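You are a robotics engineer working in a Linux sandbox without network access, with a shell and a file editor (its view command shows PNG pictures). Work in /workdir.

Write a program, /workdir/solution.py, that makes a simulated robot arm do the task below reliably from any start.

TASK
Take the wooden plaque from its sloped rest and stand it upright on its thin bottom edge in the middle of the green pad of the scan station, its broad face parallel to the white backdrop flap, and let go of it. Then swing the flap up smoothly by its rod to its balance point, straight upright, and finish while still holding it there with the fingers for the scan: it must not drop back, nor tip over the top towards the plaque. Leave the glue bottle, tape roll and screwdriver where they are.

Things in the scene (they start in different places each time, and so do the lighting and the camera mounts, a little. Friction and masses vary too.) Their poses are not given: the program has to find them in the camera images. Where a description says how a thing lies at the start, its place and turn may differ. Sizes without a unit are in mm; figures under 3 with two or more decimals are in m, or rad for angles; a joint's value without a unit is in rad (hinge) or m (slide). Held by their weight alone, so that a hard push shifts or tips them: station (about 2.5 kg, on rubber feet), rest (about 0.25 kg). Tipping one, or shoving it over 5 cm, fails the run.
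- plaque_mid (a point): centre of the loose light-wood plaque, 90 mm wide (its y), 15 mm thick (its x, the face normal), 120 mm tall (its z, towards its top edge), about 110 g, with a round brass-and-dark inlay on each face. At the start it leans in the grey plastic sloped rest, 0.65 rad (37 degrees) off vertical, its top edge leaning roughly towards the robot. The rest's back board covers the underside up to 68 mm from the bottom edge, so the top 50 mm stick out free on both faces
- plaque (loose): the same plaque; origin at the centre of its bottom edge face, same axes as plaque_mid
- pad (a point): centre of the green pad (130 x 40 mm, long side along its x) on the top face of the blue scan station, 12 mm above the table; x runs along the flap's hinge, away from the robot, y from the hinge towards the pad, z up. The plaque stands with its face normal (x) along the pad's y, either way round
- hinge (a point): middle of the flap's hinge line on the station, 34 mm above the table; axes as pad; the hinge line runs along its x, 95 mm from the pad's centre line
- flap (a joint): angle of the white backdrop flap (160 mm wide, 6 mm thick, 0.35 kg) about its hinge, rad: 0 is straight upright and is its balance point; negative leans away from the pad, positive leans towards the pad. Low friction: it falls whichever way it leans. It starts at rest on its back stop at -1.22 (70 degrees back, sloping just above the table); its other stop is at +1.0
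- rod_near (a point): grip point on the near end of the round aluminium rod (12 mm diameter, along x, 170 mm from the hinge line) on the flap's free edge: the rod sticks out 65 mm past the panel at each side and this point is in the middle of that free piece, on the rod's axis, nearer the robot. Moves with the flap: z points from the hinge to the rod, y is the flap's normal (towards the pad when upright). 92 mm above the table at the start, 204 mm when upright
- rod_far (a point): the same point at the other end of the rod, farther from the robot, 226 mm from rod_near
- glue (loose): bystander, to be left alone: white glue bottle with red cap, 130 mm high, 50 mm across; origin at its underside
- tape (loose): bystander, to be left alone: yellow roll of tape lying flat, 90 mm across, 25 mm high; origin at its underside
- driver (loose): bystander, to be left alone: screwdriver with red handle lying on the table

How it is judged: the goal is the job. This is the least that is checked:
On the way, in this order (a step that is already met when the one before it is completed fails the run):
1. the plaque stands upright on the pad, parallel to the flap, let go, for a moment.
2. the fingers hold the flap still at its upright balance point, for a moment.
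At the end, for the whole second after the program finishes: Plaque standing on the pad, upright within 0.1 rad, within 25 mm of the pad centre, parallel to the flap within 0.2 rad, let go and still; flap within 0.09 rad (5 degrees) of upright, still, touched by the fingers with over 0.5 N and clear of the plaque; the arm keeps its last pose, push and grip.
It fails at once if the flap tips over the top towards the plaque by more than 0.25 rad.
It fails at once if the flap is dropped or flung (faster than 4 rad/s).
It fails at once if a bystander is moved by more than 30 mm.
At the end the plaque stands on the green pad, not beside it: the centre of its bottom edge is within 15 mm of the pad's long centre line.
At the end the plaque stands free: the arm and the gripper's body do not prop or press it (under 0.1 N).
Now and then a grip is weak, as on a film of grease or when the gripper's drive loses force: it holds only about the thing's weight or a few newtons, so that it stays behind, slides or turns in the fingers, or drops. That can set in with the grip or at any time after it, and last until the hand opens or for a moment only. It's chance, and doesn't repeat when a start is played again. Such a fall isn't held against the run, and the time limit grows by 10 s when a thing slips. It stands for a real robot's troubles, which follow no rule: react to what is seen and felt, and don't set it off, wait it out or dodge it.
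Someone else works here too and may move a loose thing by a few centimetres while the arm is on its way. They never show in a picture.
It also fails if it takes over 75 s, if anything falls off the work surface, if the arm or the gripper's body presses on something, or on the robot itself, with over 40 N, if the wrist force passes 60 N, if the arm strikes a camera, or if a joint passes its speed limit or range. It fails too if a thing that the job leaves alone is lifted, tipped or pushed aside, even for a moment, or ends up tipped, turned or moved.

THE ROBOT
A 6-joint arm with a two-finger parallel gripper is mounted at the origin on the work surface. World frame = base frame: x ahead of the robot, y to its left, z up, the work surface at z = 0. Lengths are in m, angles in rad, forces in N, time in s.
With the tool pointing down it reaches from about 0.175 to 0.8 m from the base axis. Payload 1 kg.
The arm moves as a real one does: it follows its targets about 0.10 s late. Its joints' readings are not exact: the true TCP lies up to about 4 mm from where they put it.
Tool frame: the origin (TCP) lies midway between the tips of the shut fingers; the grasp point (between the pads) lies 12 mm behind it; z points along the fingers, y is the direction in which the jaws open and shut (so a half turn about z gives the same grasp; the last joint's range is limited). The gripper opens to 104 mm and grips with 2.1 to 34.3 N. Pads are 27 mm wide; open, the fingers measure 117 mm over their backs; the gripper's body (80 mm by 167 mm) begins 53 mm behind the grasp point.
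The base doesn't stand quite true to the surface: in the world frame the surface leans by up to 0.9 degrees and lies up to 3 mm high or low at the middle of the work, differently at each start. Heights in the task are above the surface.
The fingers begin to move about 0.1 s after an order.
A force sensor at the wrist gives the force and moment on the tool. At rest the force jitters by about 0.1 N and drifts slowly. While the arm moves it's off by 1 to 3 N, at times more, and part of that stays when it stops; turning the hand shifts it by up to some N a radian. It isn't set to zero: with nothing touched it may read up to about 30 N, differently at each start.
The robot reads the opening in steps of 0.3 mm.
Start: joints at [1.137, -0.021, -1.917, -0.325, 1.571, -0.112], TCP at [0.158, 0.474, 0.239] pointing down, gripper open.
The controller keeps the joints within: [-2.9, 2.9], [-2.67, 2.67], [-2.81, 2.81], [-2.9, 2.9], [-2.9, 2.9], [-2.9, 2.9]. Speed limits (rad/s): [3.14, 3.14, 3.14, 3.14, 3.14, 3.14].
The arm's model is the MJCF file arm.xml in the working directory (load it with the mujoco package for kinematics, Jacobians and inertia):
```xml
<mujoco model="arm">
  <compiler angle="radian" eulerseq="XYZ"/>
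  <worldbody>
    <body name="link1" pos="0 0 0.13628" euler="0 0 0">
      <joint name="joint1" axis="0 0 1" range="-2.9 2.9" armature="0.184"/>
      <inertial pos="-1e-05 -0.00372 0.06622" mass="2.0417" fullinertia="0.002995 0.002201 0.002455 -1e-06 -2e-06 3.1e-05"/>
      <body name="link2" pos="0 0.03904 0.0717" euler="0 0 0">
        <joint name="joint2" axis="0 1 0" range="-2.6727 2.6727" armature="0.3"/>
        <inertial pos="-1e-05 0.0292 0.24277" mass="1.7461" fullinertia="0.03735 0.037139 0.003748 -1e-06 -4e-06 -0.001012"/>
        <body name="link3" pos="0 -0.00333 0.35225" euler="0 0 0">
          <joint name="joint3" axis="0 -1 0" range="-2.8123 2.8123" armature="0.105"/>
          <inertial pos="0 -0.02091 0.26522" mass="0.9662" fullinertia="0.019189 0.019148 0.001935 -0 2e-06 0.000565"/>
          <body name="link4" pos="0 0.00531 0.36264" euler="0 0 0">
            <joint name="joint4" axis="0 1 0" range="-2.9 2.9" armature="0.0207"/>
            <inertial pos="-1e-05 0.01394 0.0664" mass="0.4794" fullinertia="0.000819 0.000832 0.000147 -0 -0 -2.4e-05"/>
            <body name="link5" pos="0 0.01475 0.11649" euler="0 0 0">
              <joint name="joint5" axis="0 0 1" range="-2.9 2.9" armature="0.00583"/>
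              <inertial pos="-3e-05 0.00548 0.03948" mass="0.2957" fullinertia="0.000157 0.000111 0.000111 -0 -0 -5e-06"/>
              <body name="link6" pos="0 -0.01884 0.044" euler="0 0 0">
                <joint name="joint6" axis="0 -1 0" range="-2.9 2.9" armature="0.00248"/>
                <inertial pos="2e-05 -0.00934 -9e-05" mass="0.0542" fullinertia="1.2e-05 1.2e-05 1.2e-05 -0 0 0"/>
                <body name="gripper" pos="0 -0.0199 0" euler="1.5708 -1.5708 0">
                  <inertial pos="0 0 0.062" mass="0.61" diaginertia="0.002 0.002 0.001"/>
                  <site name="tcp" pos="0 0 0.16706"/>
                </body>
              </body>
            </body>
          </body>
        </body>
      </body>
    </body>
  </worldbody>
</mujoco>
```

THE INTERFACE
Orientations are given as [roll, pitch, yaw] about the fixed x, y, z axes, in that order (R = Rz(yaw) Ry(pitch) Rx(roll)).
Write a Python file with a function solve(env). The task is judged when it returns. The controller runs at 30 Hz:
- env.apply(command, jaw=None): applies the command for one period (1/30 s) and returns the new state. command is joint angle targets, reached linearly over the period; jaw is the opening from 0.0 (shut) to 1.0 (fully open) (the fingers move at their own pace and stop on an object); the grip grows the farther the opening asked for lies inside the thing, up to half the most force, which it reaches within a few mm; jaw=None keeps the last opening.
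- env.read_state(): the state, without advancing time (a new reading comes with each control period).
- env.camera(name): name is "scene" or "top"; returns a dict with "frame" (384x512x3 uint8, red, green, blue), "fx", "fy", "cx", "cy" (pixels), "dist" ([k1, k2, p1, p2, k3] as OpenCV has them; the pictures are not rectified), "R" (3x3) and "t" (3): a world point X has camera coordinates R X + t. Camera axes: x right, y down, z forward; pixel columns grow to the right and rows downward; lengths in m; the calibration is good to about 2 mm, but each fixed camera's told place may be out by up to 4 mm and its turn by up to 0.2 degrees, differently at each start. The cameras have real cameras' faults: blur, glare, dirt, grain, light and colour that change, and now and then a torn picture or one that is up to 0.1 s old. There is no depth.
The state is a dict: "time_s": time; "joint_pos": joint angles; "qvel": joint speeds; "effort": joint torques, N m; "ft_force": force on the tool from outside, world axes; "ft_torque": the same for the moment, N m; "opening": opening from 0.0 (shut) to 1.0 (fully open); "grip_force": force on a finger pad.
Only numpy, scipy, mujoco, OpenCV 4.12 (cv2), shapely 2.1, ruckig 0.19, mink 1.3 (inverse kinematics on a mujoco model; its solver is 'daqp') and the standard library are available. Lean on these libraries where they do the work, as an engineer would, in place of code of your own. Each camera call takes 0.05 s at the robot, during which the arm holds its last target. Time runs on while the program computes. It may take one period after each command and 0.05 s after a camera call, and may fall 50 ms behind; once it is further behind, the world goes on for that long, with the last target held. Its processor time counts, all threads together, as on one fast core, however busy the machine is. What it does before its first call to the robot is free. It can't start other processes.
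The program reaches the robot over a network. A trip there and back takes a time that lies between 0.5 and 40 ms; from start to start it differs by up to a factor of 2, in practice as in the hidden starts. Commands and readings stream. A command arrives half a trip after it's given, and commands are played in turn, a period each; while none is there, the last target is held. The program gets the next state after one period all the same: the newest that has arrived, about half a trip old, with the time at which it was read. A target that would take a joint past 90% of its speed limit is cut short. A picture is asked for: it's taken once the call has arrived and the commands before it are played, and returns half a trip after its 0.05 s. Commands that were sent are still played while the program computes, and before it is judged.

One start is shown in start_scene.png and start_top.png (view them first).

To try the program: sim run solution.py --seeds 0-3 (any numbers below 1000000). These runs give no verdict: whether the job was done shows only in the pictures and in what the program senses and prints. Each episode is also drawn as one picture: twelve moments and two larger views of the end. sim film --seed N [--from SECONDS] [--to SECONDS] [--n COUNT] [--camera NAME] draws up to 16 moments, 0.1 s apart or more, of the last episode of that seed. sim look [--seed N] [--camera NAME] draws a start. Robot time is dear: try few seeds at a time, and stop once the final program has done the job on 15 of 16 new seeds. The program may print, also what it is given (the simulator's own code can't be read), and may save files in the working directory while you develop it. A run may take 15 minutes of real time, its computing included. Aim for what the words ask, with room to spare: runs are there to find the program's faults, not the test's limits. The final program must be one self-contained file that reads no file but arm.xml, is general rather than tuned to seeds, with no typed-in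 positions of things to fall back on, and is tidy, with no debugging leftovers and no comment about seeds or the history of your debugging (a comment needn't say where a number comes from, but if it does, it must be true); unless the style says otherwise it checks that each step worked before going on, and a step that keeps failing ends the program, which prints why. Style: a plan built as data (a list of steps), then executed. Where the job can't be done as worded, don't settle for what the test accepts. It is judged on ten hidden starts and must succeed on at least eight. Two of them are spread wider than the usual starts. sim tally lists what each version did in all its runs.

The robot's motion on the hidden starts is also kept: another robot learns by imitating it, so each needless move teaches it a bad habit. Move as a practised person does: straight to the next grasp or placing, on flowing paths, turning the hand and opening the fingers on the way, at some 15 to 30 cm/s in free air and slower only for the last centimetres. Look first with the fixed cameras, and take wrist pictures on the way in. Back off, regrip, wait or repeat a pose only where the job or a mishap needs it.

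View /workdir/start_scene.png

View /workdir/start_top.png

```bash
cd /workdir; ls -la; cat arm.xml | head -5; sim --help; sim run --help; sim look --help; sim film --help; nproc; python -V
```

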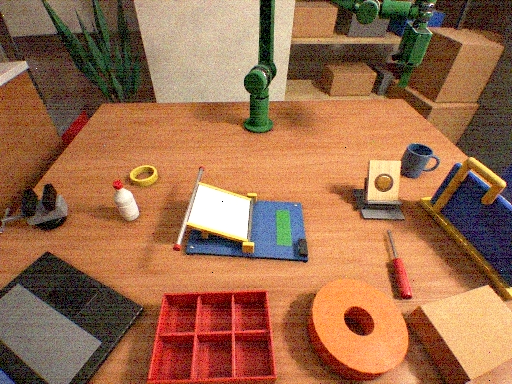

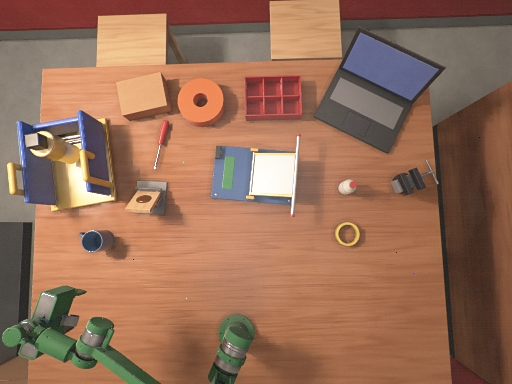

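```text
total 740
drwxr-xr-x  3 agent agent   4096 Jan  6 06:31 .
drwxr-xr-x 23 root  root    4096 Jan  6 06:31 ..
-rw-r--r--  1 agent agent   2084 Jan  1  1970 arm.xml
drwxr-xr-x  2 agent agent   4096 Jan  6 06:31 pics
-rw-r--r--  1 agent agent 468675 Jan  1  1970 start_scene.png
-rw-r--r--  1 agent agent 268077 Jan  1  1970 start_top.png
<mujoco model="arm">
  <compiler angle="radian" eulerseq="XYZ"/>
  <worldbody>
    <body name="link1" pos="0 0 0.13628" euler="0 0 0">
      <joint name="joint1" axis="0 0 1" range="-2.9 2.9" armature="0.184"/>
usage: sim [-h] {run,look,film,tally} ...

positional arguments:
  {run,look,film,tally}

options:
  -h, --help            show this help message and exit
usage: sim run [-h] [--seeds SEEDS] [--film] program

positional arguments:
  program

options:
  -h, --help     show this help message and exit
  --seeds SEEDS
  --film
usage: sim look [-h] [--seed SEED] [--camera CAMERA]

options:
  -h, --help       show this help message and exit
  --seed SEED
  --camera CAMERA
usage: sim film [-h] [--seed SEED] [--from START] [--to STOP] [--n N]
                [--camera CAMERA]

options:
  -h, --help       show this help message and exit
  --seed SEED
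  --from START
  --to STOP
  --n N
  --camera CAMERA
4
Python 3.13.15
```

```bash
cd /workdir; mkdir -p dev data; cat > dev/grab.py <<'E'
import numpy as np, pickle, time, os
def solve(env):
    s=env.read_state()
    out={'s':s,'scene':[],'top':[]}
    for i in range(4):
        for n in('scene','top'): out[n].append(env.camera(n))
    k=len([f for f in os.listdir('data') if f.startswith('g')])
    pickle.dump(out,open('data/g%d_%d.pkl'%(k,os.getpid()),'wb'))
    print(k,os.getpid(),s)
    for n in('scene','top'):
        c=out[n][0]; print({a:b for a,b in c.items() if a!='frame'}, -np.array(c['R']).T@c['t'])
E
time sim run dev/grab.py --seeds 0-3; ls data pics; sim look --seed 5; sim tally
```

```text
seed 0: ran (1.71 s)
  peaks (forces smoothed over 0.04 s; joint_speed as a share of its limit): {'wrist_N': 0.01, 'joint_speed': 0.0}
  printed:
    3 908 {'time_s': 0.0, 'joint_pos': array([ 1.13926745, -0.01918184, -1.91651262, -0.32007536,  1.572388  ,
           -0.11190071]), 'qvel': array([ 0.00026213, -0.00025305,  0.00024992,  0.00028738, -0.00088485,
           -0.00044299]), 'effort': array([-1.49294802e-02, -8.49518000e+00,  1.01285619e+01, -1.85393664e+00,
           -4.20935807e-03,  2.46839182e-03]), 'ft_force': array([  8.65359044,  16.7063498 , -27.98786501]), 'ft_torque': array([ 0.42075791, -0.52350862, -0.18105229]), 'grip_force': 0.0, 'opening': 0.9986504723346828}
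    {'fx': 260.30400000000003, 'fy': 259.232, 'cx': 240.532, 'cy': 197.212, 'dist': array([ 0.023, -0.038,  0.   ,  0.   ,  0.   ]), 'R': array([[-7.95199345e-04,  9.99911029e-01,  1.33154460e-02],
           [ 6.77031876e-01,  1.03378799e-02, -7.35881083e-01],
           [-7.35953264e-01,  8.42980923e-03, -6.76979860e-01]]), 't': array([ 0.0993822 , -0.29530575,  1.20312392])} [ 1.08545341 -0.10646263  0.59585743]
    {'fx': 314.16, 'fy': 313.648, 'cx': 259.56399999999996, 'cy': 193.81199999999998, 'dist': array([-5.397e-02,  6.045e-02, -7.000e-05,  4.300e-04, -1.970e-02]), 'R': array([[-0.00592156, -0.9999636 , -0.00614223],
           [-0.99451967,  0.00653026, -0.10434553],
           [ 0.10438184,  0.00549068, -0.99452214]]), 't': array([-0.11082625,  0.53880408,  1.16964585])} [ 0.4131052  -0.12076289  1.21877977]
seed 1: ran (1.71 s)
  peaks (forces smoothed over 0.04 s; joint_speed as a share of its limit): {'wrist_N': 0.01, 'joint_speed': 0.0}
  printed:
    2 910 {'time_s': 0.0, 'joint_pos': array([ 1.13934827, -0.02054995, -1.92027512, -0.32021114,  1.57254034,
           -0.11176357]), 'qvel': array([-2.16386019e-04, -2.50925938e-04, -9.69506386e-04, -7.60708009e-05,
            3.47988253e-04,  7.90688569e-04]), 'effort': array([-1.34083425e-01, -1.04114452e+01,  9.13168059e+00, -1.81040803e+00,
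           -2.08230078e-02,  5.60953252e-03]), 'ft_force': array([  2.50833763, -15.87378357,  -7.21562308]), 'ft_torque': array([-0.1689604 ,  0.06347357, -0.17934863]), 'grip_force': 0.0, 'opening': 0.9986504723346828}
    {'fx': 260.30400000000003, 'fy': 259.232, 'cx': 240.532, 'cy': 197.212, 'dist': array([ 0.023, -0.038,  0.   ,  0.   ,  0.   ]), 'R': array([[ 0.05392215,  0.99852964,  0.00556424],
           [ 0.6401678 , -0.03029245, -0.76763765],
           [-0.76634039,  0.04495472, -0.64085996]]), 't': array([ 0.06079626, -0.28212128,  1.19628386])} [ 1.09408733 -0.12303162  0.54974522]
    {'fx': 314.16, 'fy': 313.648, 'cx': 259.56399999999996, 'cy': 193.81199999999998, 'dist': array([-5.397e-02,  6.045e-02, -7.000e-05,  4.300e-04, -1.970e-02]), 'R': array([[-2.01564471e-02, -9.99796656e-01, -6.04270783e-04],
           [-9.94631739e-01,  2.01136682e-02, -1.01504402e-01],
           [ 1.01495915e-01, -1.44494120e-03, -9.94834907e-01]]), 't': array([-0.09065244,  0.53883285,  1.19170992])} [ 0.41315933 -0.09974996  1.24019376]
seed 2: ran (1.71 s)
  peaks (forces smoothed over 0.04 s; joint_speed as a share of its limit): {'wrist_N': 0.01, 'joint_speed': 0.0}
  printed:
    1 909 {'time_s': 0.0, 'joint_pos': array([ 1.13720431, -0.01915767, -1.91653143, -0.32008045,  1.57236061,
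           -0.11182315]), 'qvel': array([-0.00031929, -0.00038808,  0.00101849, -0.00025715,  0.00027186,
           -0.00053808]), 'effort': array([ 6.91866288e-03, -8.53547662e+00,  1.01185938e+01, -1.85236973e+00,
           -2.59807591e-03, -4.41630854e-03]), 'ft_force': array([ -0.64634367,  -6.09236577, -24.00435991]), 'ft_torque': array([ 0.1964459,  0.3339251, -0.0881835]), 'grip_force': 0.0, 'opening': 0.9986504723346828}
    {'fx': 260.30400000000003, 'fy': 259.232, 'cx': 240.532, 'cy': 197.212, 'dist': array([ 0.023, -0.038,  0.   ,  0.   ,  0.   ]), 'R': array([[-0.01490621,  0.99985892, -0.00774301],
           [ 0.66914395,  0.00422101, -0.74312083],
           [-0.7429833 , -0.0162583 , -0.66911246]]), 't': array([ 0.12393808, -0.30557315,  1.20781452])} [ 1.10370589 -0.10299376  0.58204562]
    {'fx': 314.16, 'fy': 313.648, 'cx': 259.56399999999996, 'cy': 193.81199999999998, 'dist': array([-5.397e-02,  6.045e-02, -7.000e-05,  4.300e-04, -1.970e-02]), 'R': array([[ 0.01482066, -0.9997537 ,  0.01651912],
           [-0.99369282, -0.01656334, -0.11090646],
           [ 0.11115276, -0.01477123, -0.99369355]]), 't': array([-0.12224675,  0.53767085,  1.18696607])} [ 0.40415689 -0.09577806  1.24113111]
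seed 3: ran (1.71 s)
  peaks (forces smoothed over 0.04 s; joint_speed as a share of its limit): {'wrist_N': 0.01, 'joint_speed': 0.0}
  printed:
    0 911 {'time_s': 0.0, 'joint_pos': array([ 1.13506514, -0.01916754, -1.91655603, -0.32012002,  1.56905049,
           -0.1119806 ]), 'qvel': array([-0.00012576,  0.0001609 ,  0.00029705,  0.00018889,  0.00046631,
           -0.00023814]), 'effort': array([ 1.52660784e-01, -8.53431431e+00,  1.01173521e+01, -1.84658705e+00,
            3.61331597e-02, -7.23444949e-04]), 'ft_force': array([ 7.86941671, -0.05098374,  0.69712567]), 'ft_torque': array([-0.00571589, -0.10207551, -0.04844879]), 'grip_force': 0.0, 'opening': 0.9986504723346828}
    {'fx': 260.30400000000003, 'fy': 259.232, 'cx': 240.532, 'cy': 197.212, 'dist': array([ 0.023, -0.038,  0.   ,  0.   ,  0.   ]), 'R': array([[ 0.00694624,  0.99997521, -0.0011556 ],
           [ 0.6798009 , -0.00556969, -0.73337556],
           [-0.73336381,  0.00430862, -0.67982274]]), 't': array([ 0.10842942, -0.31360401,  1.20359584])} [ 1.09510875 -0.11535924  0.58836761]
    {'fx': 314.16, 'fy': 313.648, 'cx': 259.56399999999996, 'cy': 193.81199999999998, 'dist': array([-5.397e-02,  6.045e-02, -7.000e-05,  4.300e-04, -1.970e-02]), 'R': array([[ 0.02345686, -0.99963592, -0.01333414],
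           [-0.99529784, -0.02209709, -0.09430759],
           [ 0.09397861,  0.0154836 , -0.99545381]]), 't': array([-0.09801272,  0.51486662,  1.19737661])} [ 0.40221692 -0.10513968  1.23918201]
4 run
data:
g0_911.pkl
g1_909.pkl
g2_910.pkl
g3_908.pkl

pics:
picture: /workdir/pics/look_1.png
version 1, dev/grab.py: 4 runs, on seeds 0-3; peak wrist force 0 N, highest fall 0 mm, largest shift of a thing to be left alone 0 mm
The program as it stands hasn't run.

real	0m6.754s
user	0m0.025s
sys	0m0.004s
```

```bash
cd /workdir; mv data/g3_908.pkl data/s0.pkl; mv data/g2_910.pkl data/s1.pkl; mv data/g1_909.pkl data/s2.pkl; mv data/g0_911.pkl data/s3.pkl
cat > dev/v.py <<'E'
import pickle,cv2,numpy as np
rows=[]
for i in range(4):
    d=pickle.load(open(f'data/s{i}.pkl','rb'))
    rows.append(np.hstack([d['scene'][0]['frame'],d['top'][0]['frame']]))
cv2.imwrite('pics/a.png',np.vstack(rows)[...,::-1])
E
python dev/v.py
```

View /workdir/pics/a.png

View /workdir/pics/look_1.png

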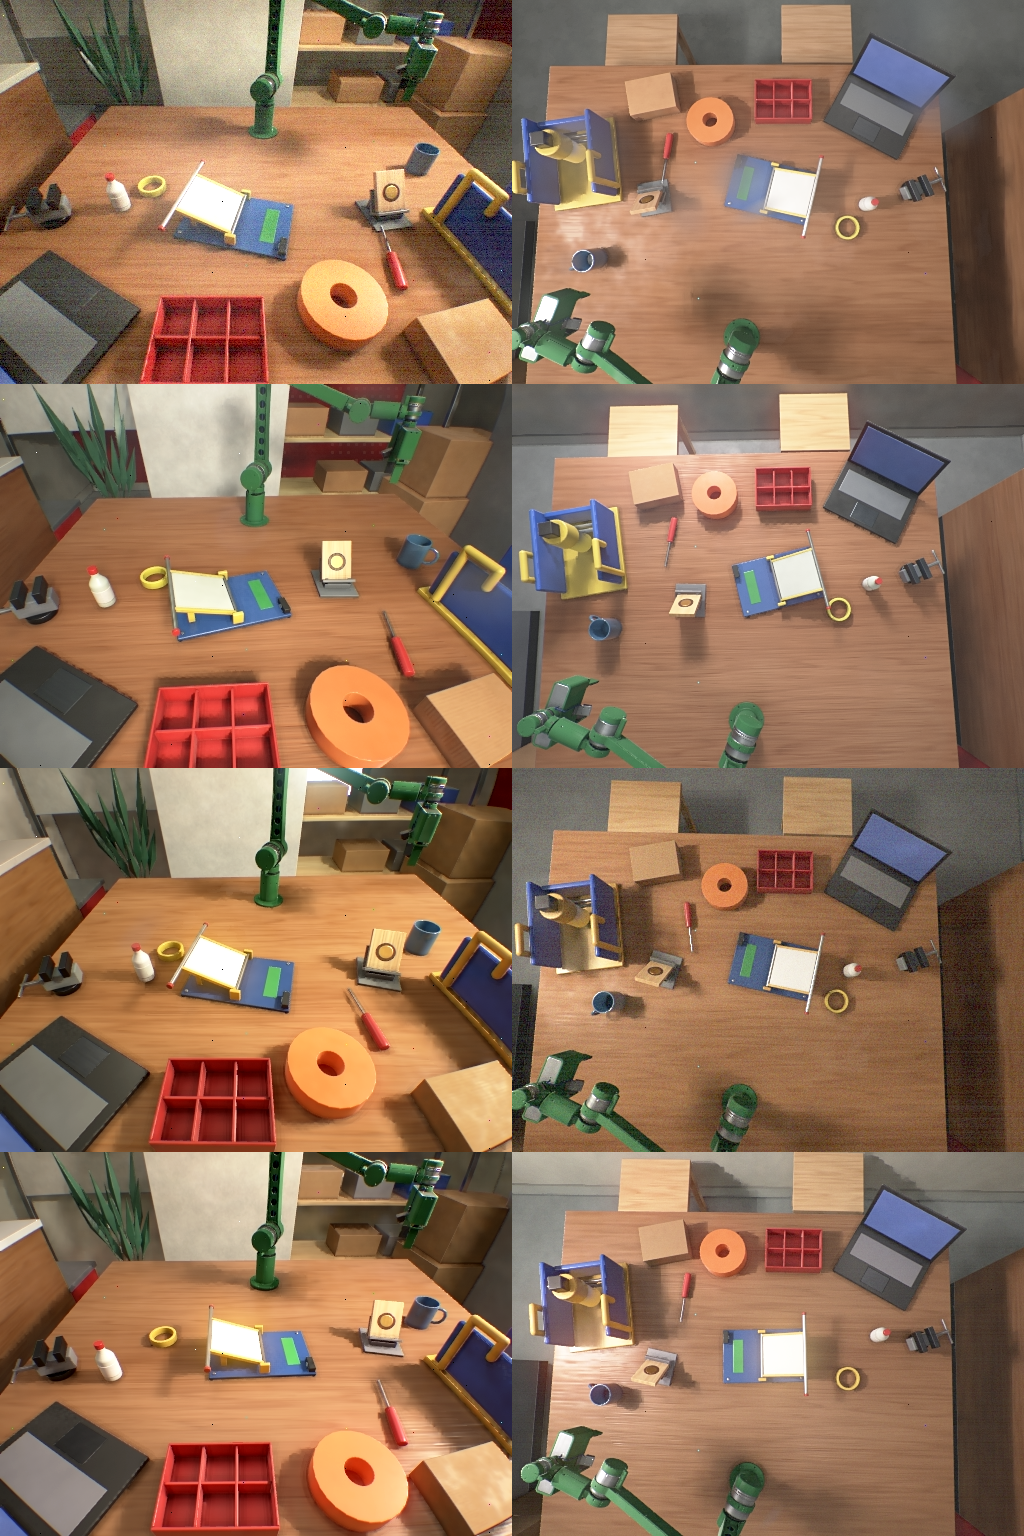

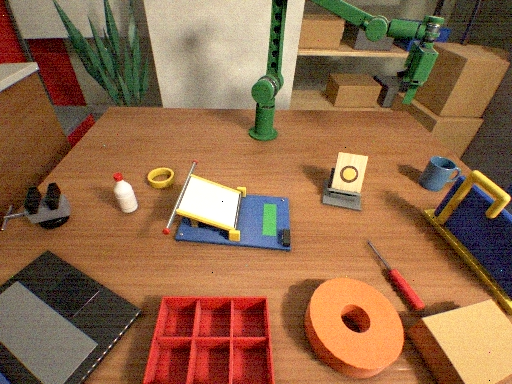

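```bash
cd /workdir; cat > dev/v.py <<'E'
import pickle,cv2,numpy as np
P={0:[(388,198),(140,198)],1:[(336,182),(175,217)],2:[(385,188),(147,203)],3:[(385,172),(142,217)]}
S={0:[(228,210),(262,190)],1:[(228,215),(268,195)],2:[(232,203),(265,200)],3:[(258,198),(255,203)]}
def crop(d,n,c,w,h,z):
    f=np.mean([x['frame'] for x in d[n]],0).astype(np.uint8)
    return cv2.resize(f[c[1]-h:c[1]+h,c[0]-w:c[0]+w],None,fx=z,fy=z,interpolation=cv2.INTER_CUBIC)
a=[];b=[]
for i in range(4):
    d=pickle.load(open(f'data/s{i}.pkl','rb'))
    a.append(np.vstack([crop(d,n,P[i][k],35,40,6) for k,n in enumerate(('scene','top'))]))
    b.append(np.hstack([crop(d,n,S[i][k],75,52,5) for k,n in enumerate(('scene','top'))]))
cv2.imwrite('pics/a.png',np.hstack(a)[...,::-1])
cv2.imwrite('pics/b.png',np.vstack(b[1:])[...,::-1])
E
python dev/v.py
```

View /workdir/pics/a.png

View /workdir/pics/b.png

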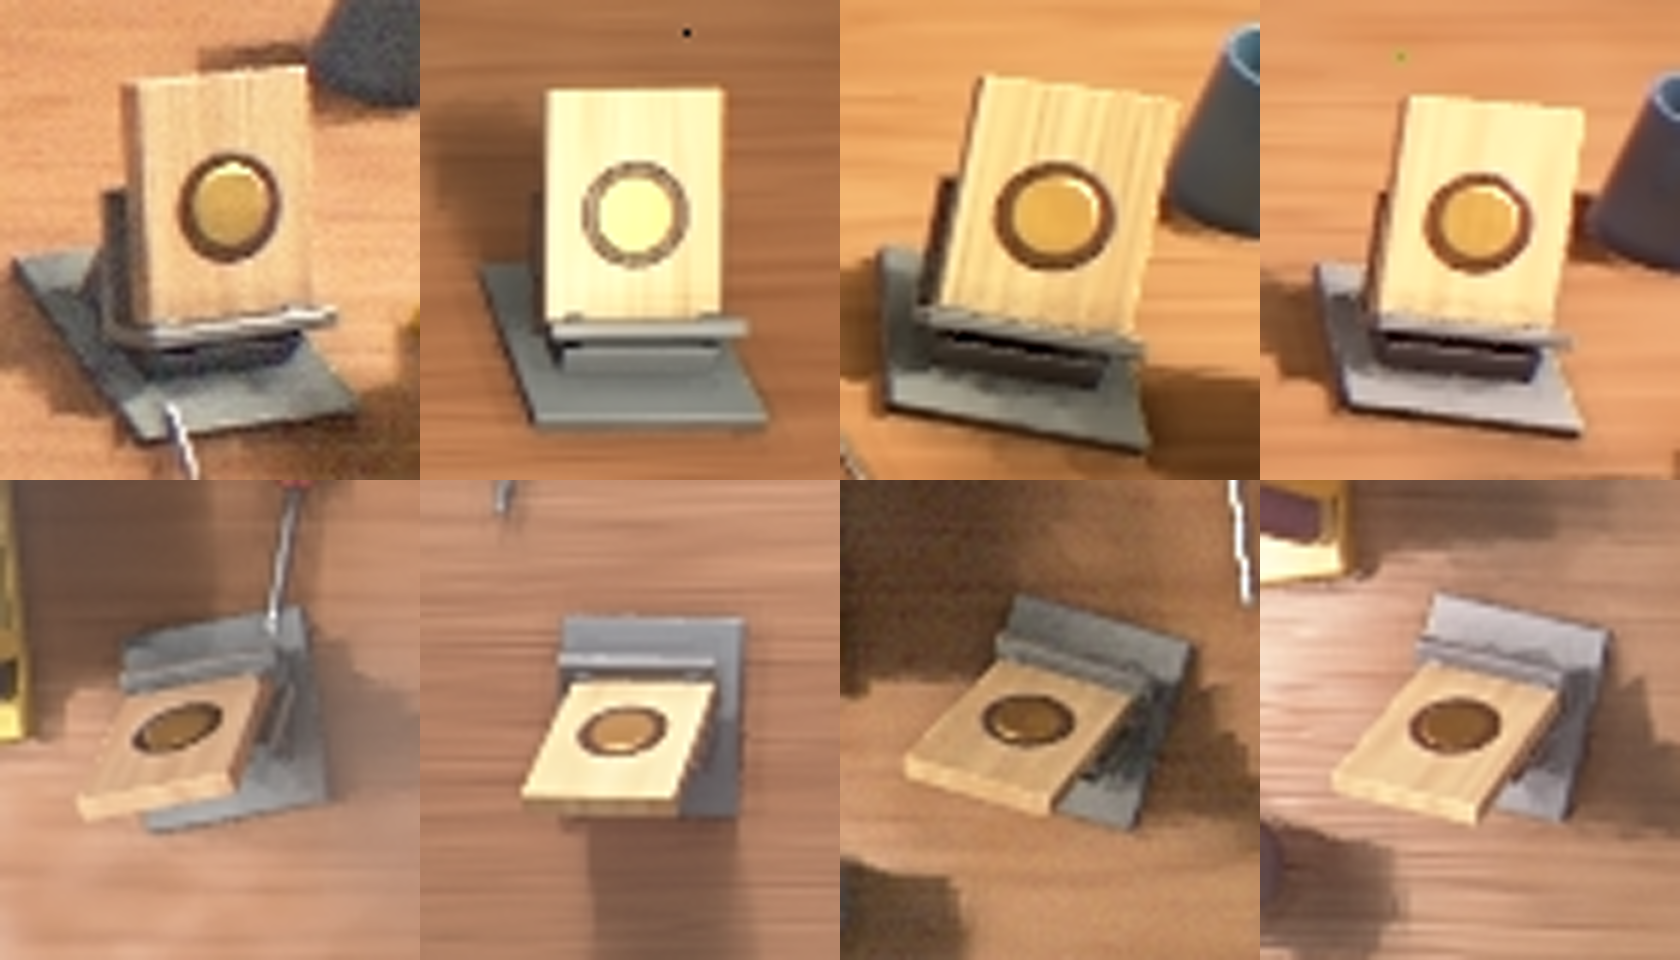

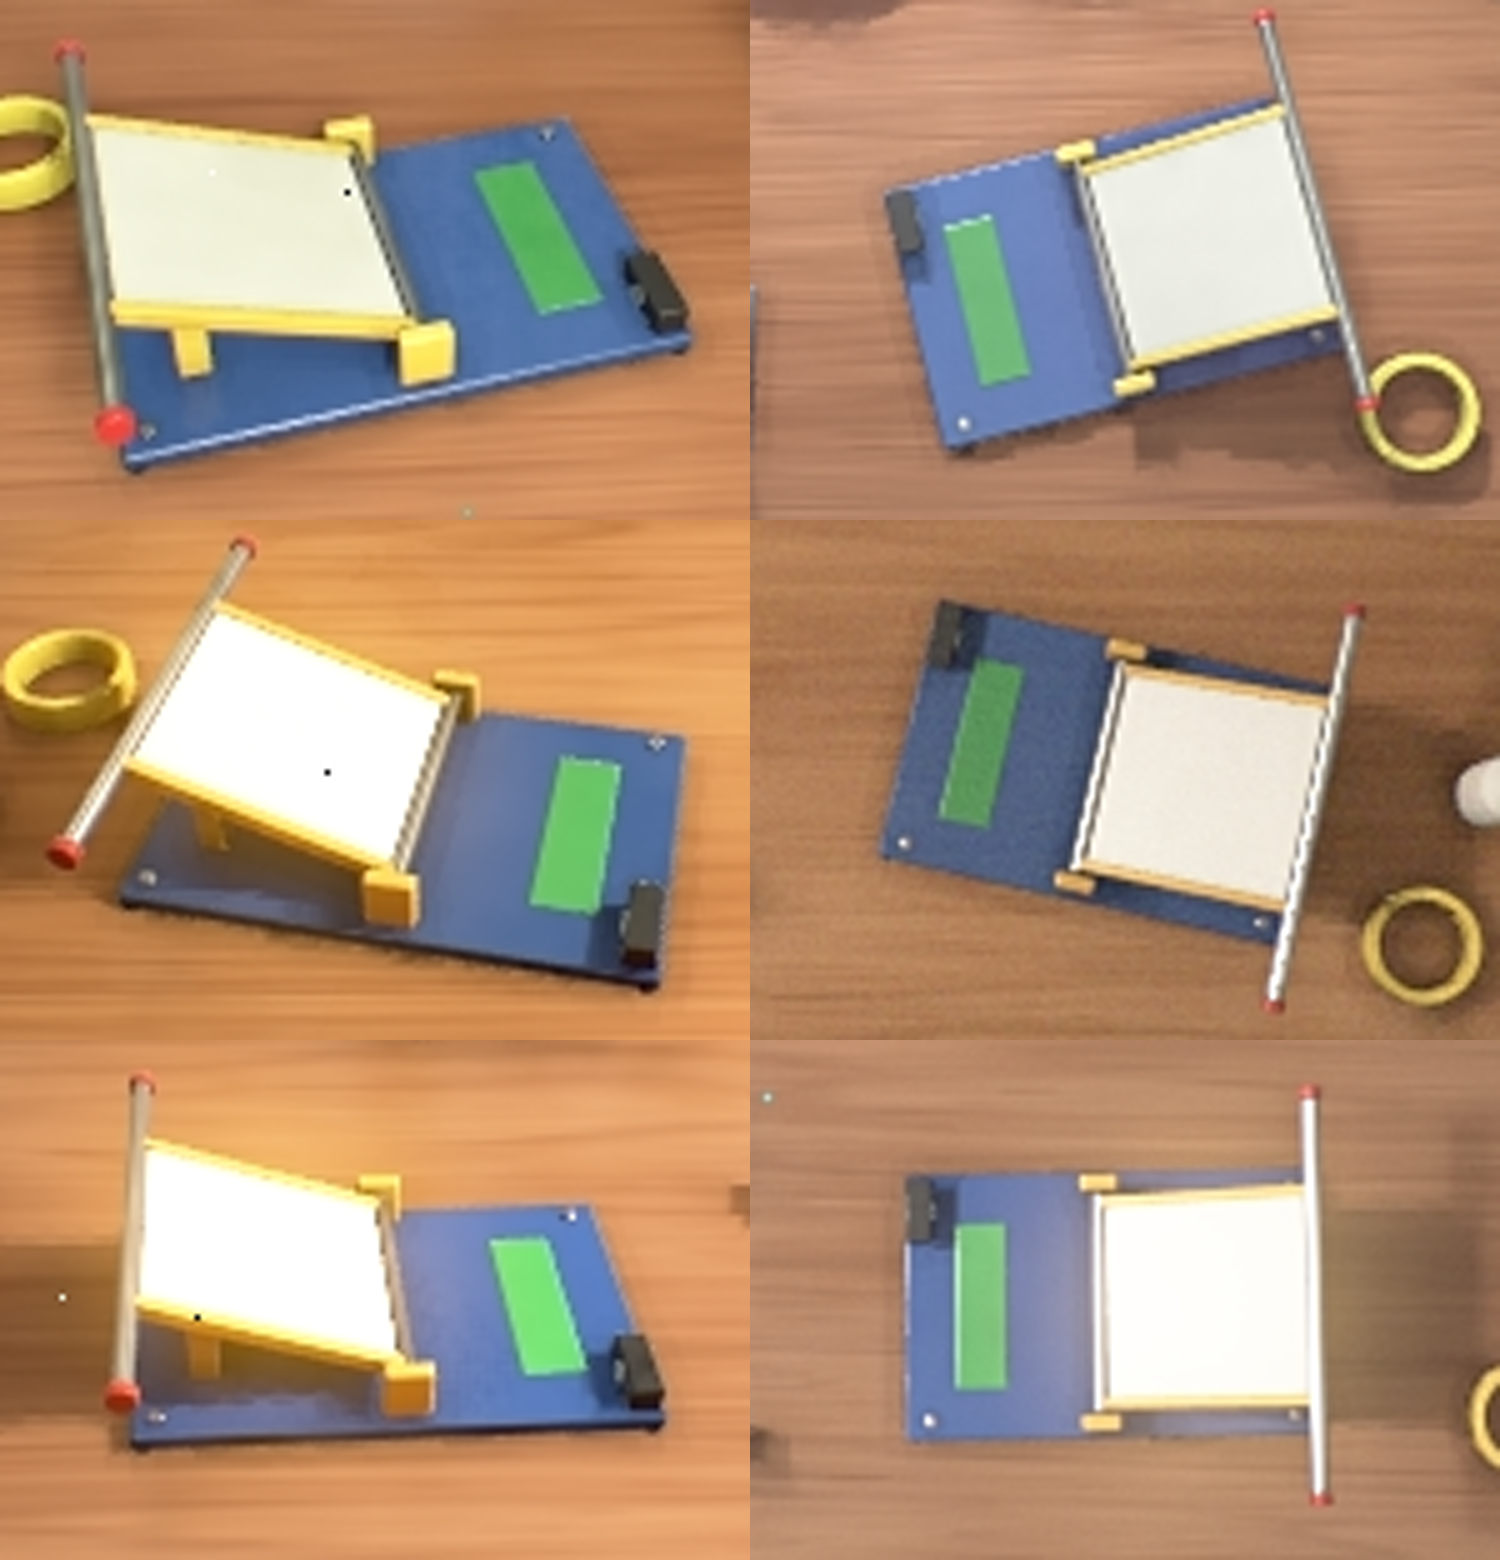

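```bash
cd /workdir; cat > dev/m.py <<'E'
import pickle,cv2,numpy as np
from scipy.optimize import least_squares
np.set_printoptions(precision=4,suppress=True)
def proj(c,X):
    return cv2.projectPoints(np.array(X,float).reshape(-1,3),cv2.Rodrigues(c['R'])[0],c['t'],np.array([[c['fx'],0,c['cx']],[0,c['fy'],c['cy']],[0,0,1]]),c['dist'])[0][:,0]
def tri(d,a,b):
    r=least_squares(lambda X:np.r_[proj(d['scene'][0],X)[0]-a,proj(d['top'][0],X)[0]-b],[.5,0,0]);return r.x,np.abs(r.fun).max()
def onz(c,a,z):
    return np.r_[least_squares(lambda X:proj(c,[*X,z])[0]-a,[.5,0]).x,z]
P={0:[(388,198),(140,198)],1:[(336,182),(175,217)],2:[(385,188),(147,203)],3:[(385,172),(142,217)]}
S={1:[(228,215),(268,195)],2:[(232,203),(265,200)],3:[(258,198),(255,203)]}
def pp(i,k,u,v): return np.array([P[i][k][0]-35+(u-420*i+.5)/6-.5,P[i][k][1]-40+(v-480*k+.5)/6-.5])
def sp(i,k,u,v): return np.array([S[i][k][0]-75+(u-750*k+.5)/5-.5,S[i][k][1]-52+(v-520*(i-1)+.5)/5-.5])
D=[pickle.load(open(f'data/s{i}.pkl','rb')) for i in range(4)]
for i,pts in {1:dict(ring=(636,214,622,731),tl=(547,89,680,799),tr=(722,89,523,797),bfl=(535,420,745,619),bfr=(768,418,563,619),bbl=(482,266,741,813),lipl=(552,325,714,660),lipr=(747,325,559,660)),
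 2:dict(ring=(1055,215,1028,721),tl=(985,76,1056,793),tr=(1180,102,906,757),bfl=(885,402,1191,642),bfr=(1146,442,1017,595),bbl=(880,250,1134,829)),
 3:dict(ring=(1479,221,1456,725),tl=(1408,96,1481,802),tr=(1584,110,1333,773),bfl=(1347,402,1610,630),bfr=(1584,428,1436,594),bbl=(1315,265,1565,820))}.items():
    for n,p in pts.items(): print(i,n,*tri(D[i],pp(i,0,*p[:2]),pp(i,1,*p[2:])))
i=3
for n,p in dict(capn=(142,1082,1321,1498),capf=(122,1395,1309,1092),pad1=(490,1240,1005,1388),pad2=(545,1238,955,1388),pad3=(586,1372,956,1224),pad4=(527,1374,1005,1224),b1=(590,1206,908,1440),b2=(665,1413,905,1177),b3=(132,1430,1305,1168),w1=(146,1152,1309,1396),w2=(139,1300,1304,1198),w3=(397,1352,1110,1205),w4=(377,1205,1110,1398),cam=(640,1355,920,1210)).items():
    print(n,*tri(D[i],sp(i,0,*p[:2]),sp(i,1,*p[2:])))
print('mug',tri(D[3],[424,147],[87,243]),'glue',tri(D[3],[102,197],[374,181]))
E
python dev/m.py
for s in 10 11 12 13 14 15 16 17 18 19 20 21; do sim look --seed $s --camera top; done; ls pics
```

```text
1 ring [0.4454 0.2174 0.077 ] 0.8307088704425496
1 tl [0.404  0.1706 0.1288] 0.31739866553823504
1 tr [0.4063 0.2631 0.1276] 0.5885895214826178
1 bfl [0.5202 0.157  0.0023] 0.6900338155025736
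1 bfr [0.5224 0.2786 0.0004] 0.7260975721555099
1 bbl [0.3934 0.1613 0.0052] 0.13937118011057237
1 lipl [0.4905 0.1675 0.041 ] 1.0370773245241196
1 lipr [0.4925 0.2687 0.0386] 0.8664615262586892
2 ring [0.4925 0.3154 0.0895] 0.1327868286938383
2 tl [0.4471 0.2794 0.1414] 0.20618456082306125
2 tr [0.4662 0.3683 0.1394] 0.1357813669246326
2 bfl [0.5513 0.2355 0.0162] 0.5729632715258788
2 bfr [0.58   0.351  0.0187] 0.5200091502677822
2 bbl [0.4294 0.2705 0.013 ] 0.07036398264364152
3 ring [0.4136 0.3599 0.0809] 0.2770529655297196
3 tl [0.3679 0.3218 0.131 ] 0.18205715015736246
3 tr [0.3823 0.4113 0.131 ] 0.03331021213017493
3 bfl [0.4794 0.2888 0.0084] 0.16161323512176295
3 bfr [0.5008 0.4073 0.0085] 0.20924236734654755
3 bbl [0.3539 0.3147 0.0041] 0.3607483974559784
capn [ 0.337  -0.2137  0.0896] 0.4887463773126228
capf [ 0.6349 -0.2003  0.0938] 0.49484146793150785
pad1 [0.4121 0.0258 0.0089] 0.23454673071586285
pad2 [0.4111 0.0642 0.0095] 0.051387065052779235
pad3 [0.5405 0.069  0.0107] 0.36215956002735084
pad4 [0.5416 0.0317 0.0103] 0.7411287952896828
b1 [0.3698 0.102  0.0043] 0.42111162049326367
b2 [0.5767 0.1096 0.0129] 0.14585455519312518
b3 [ 0.59   -0.2052  0.0155] 0.32547700986157224
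w1 [ 0.4107 -0.2051  0.0843] 0.2720702865707949
w2 [ 0.5564 -0.1983  0.0881] 0.47504194041232495
w3 [ 0.5542 -0.0512  0.0429] 1.0001773786277113
w4 [ 0.4063 -0.0549  0.0357] 0.9473001340491862
cam [0.5486 0.0955 0.0336] 0.7115190421024238
mug (array([0.3115, 0.5358, 0.0977]), np.float64(1.4681227493389315)) glue (array([ 0.5635, -0.4982,  0.0996]), np.float64(1.900103766018674))
picture: /workdir/pics/look_2.png
picture: /workdir/pics/look_3.png
picture: /workdir/pics/look_4.png
picture: /workdir/pics/look_5.png
picture: /workdir/pics/look_6.png
picture: /workdir/pics/look_7.png
picture: /workdir/pics/look_8.png
picture: /workdir/pics/look_9.png
picture: /workdir/pics/look_10.png
picture: /workdir/pics/look_11.png
picture: /workdir/pics/look_12.png
picture: /workdir/pics/look_13.png
a.png
b.png
look_1.png
look_10.png
look_11.png
look_12.png
look_13.png
look_2.png
look_3.png
look_4.png
look_5.png
look_6.png
look_7.png
look_8.png
look_9.png
```

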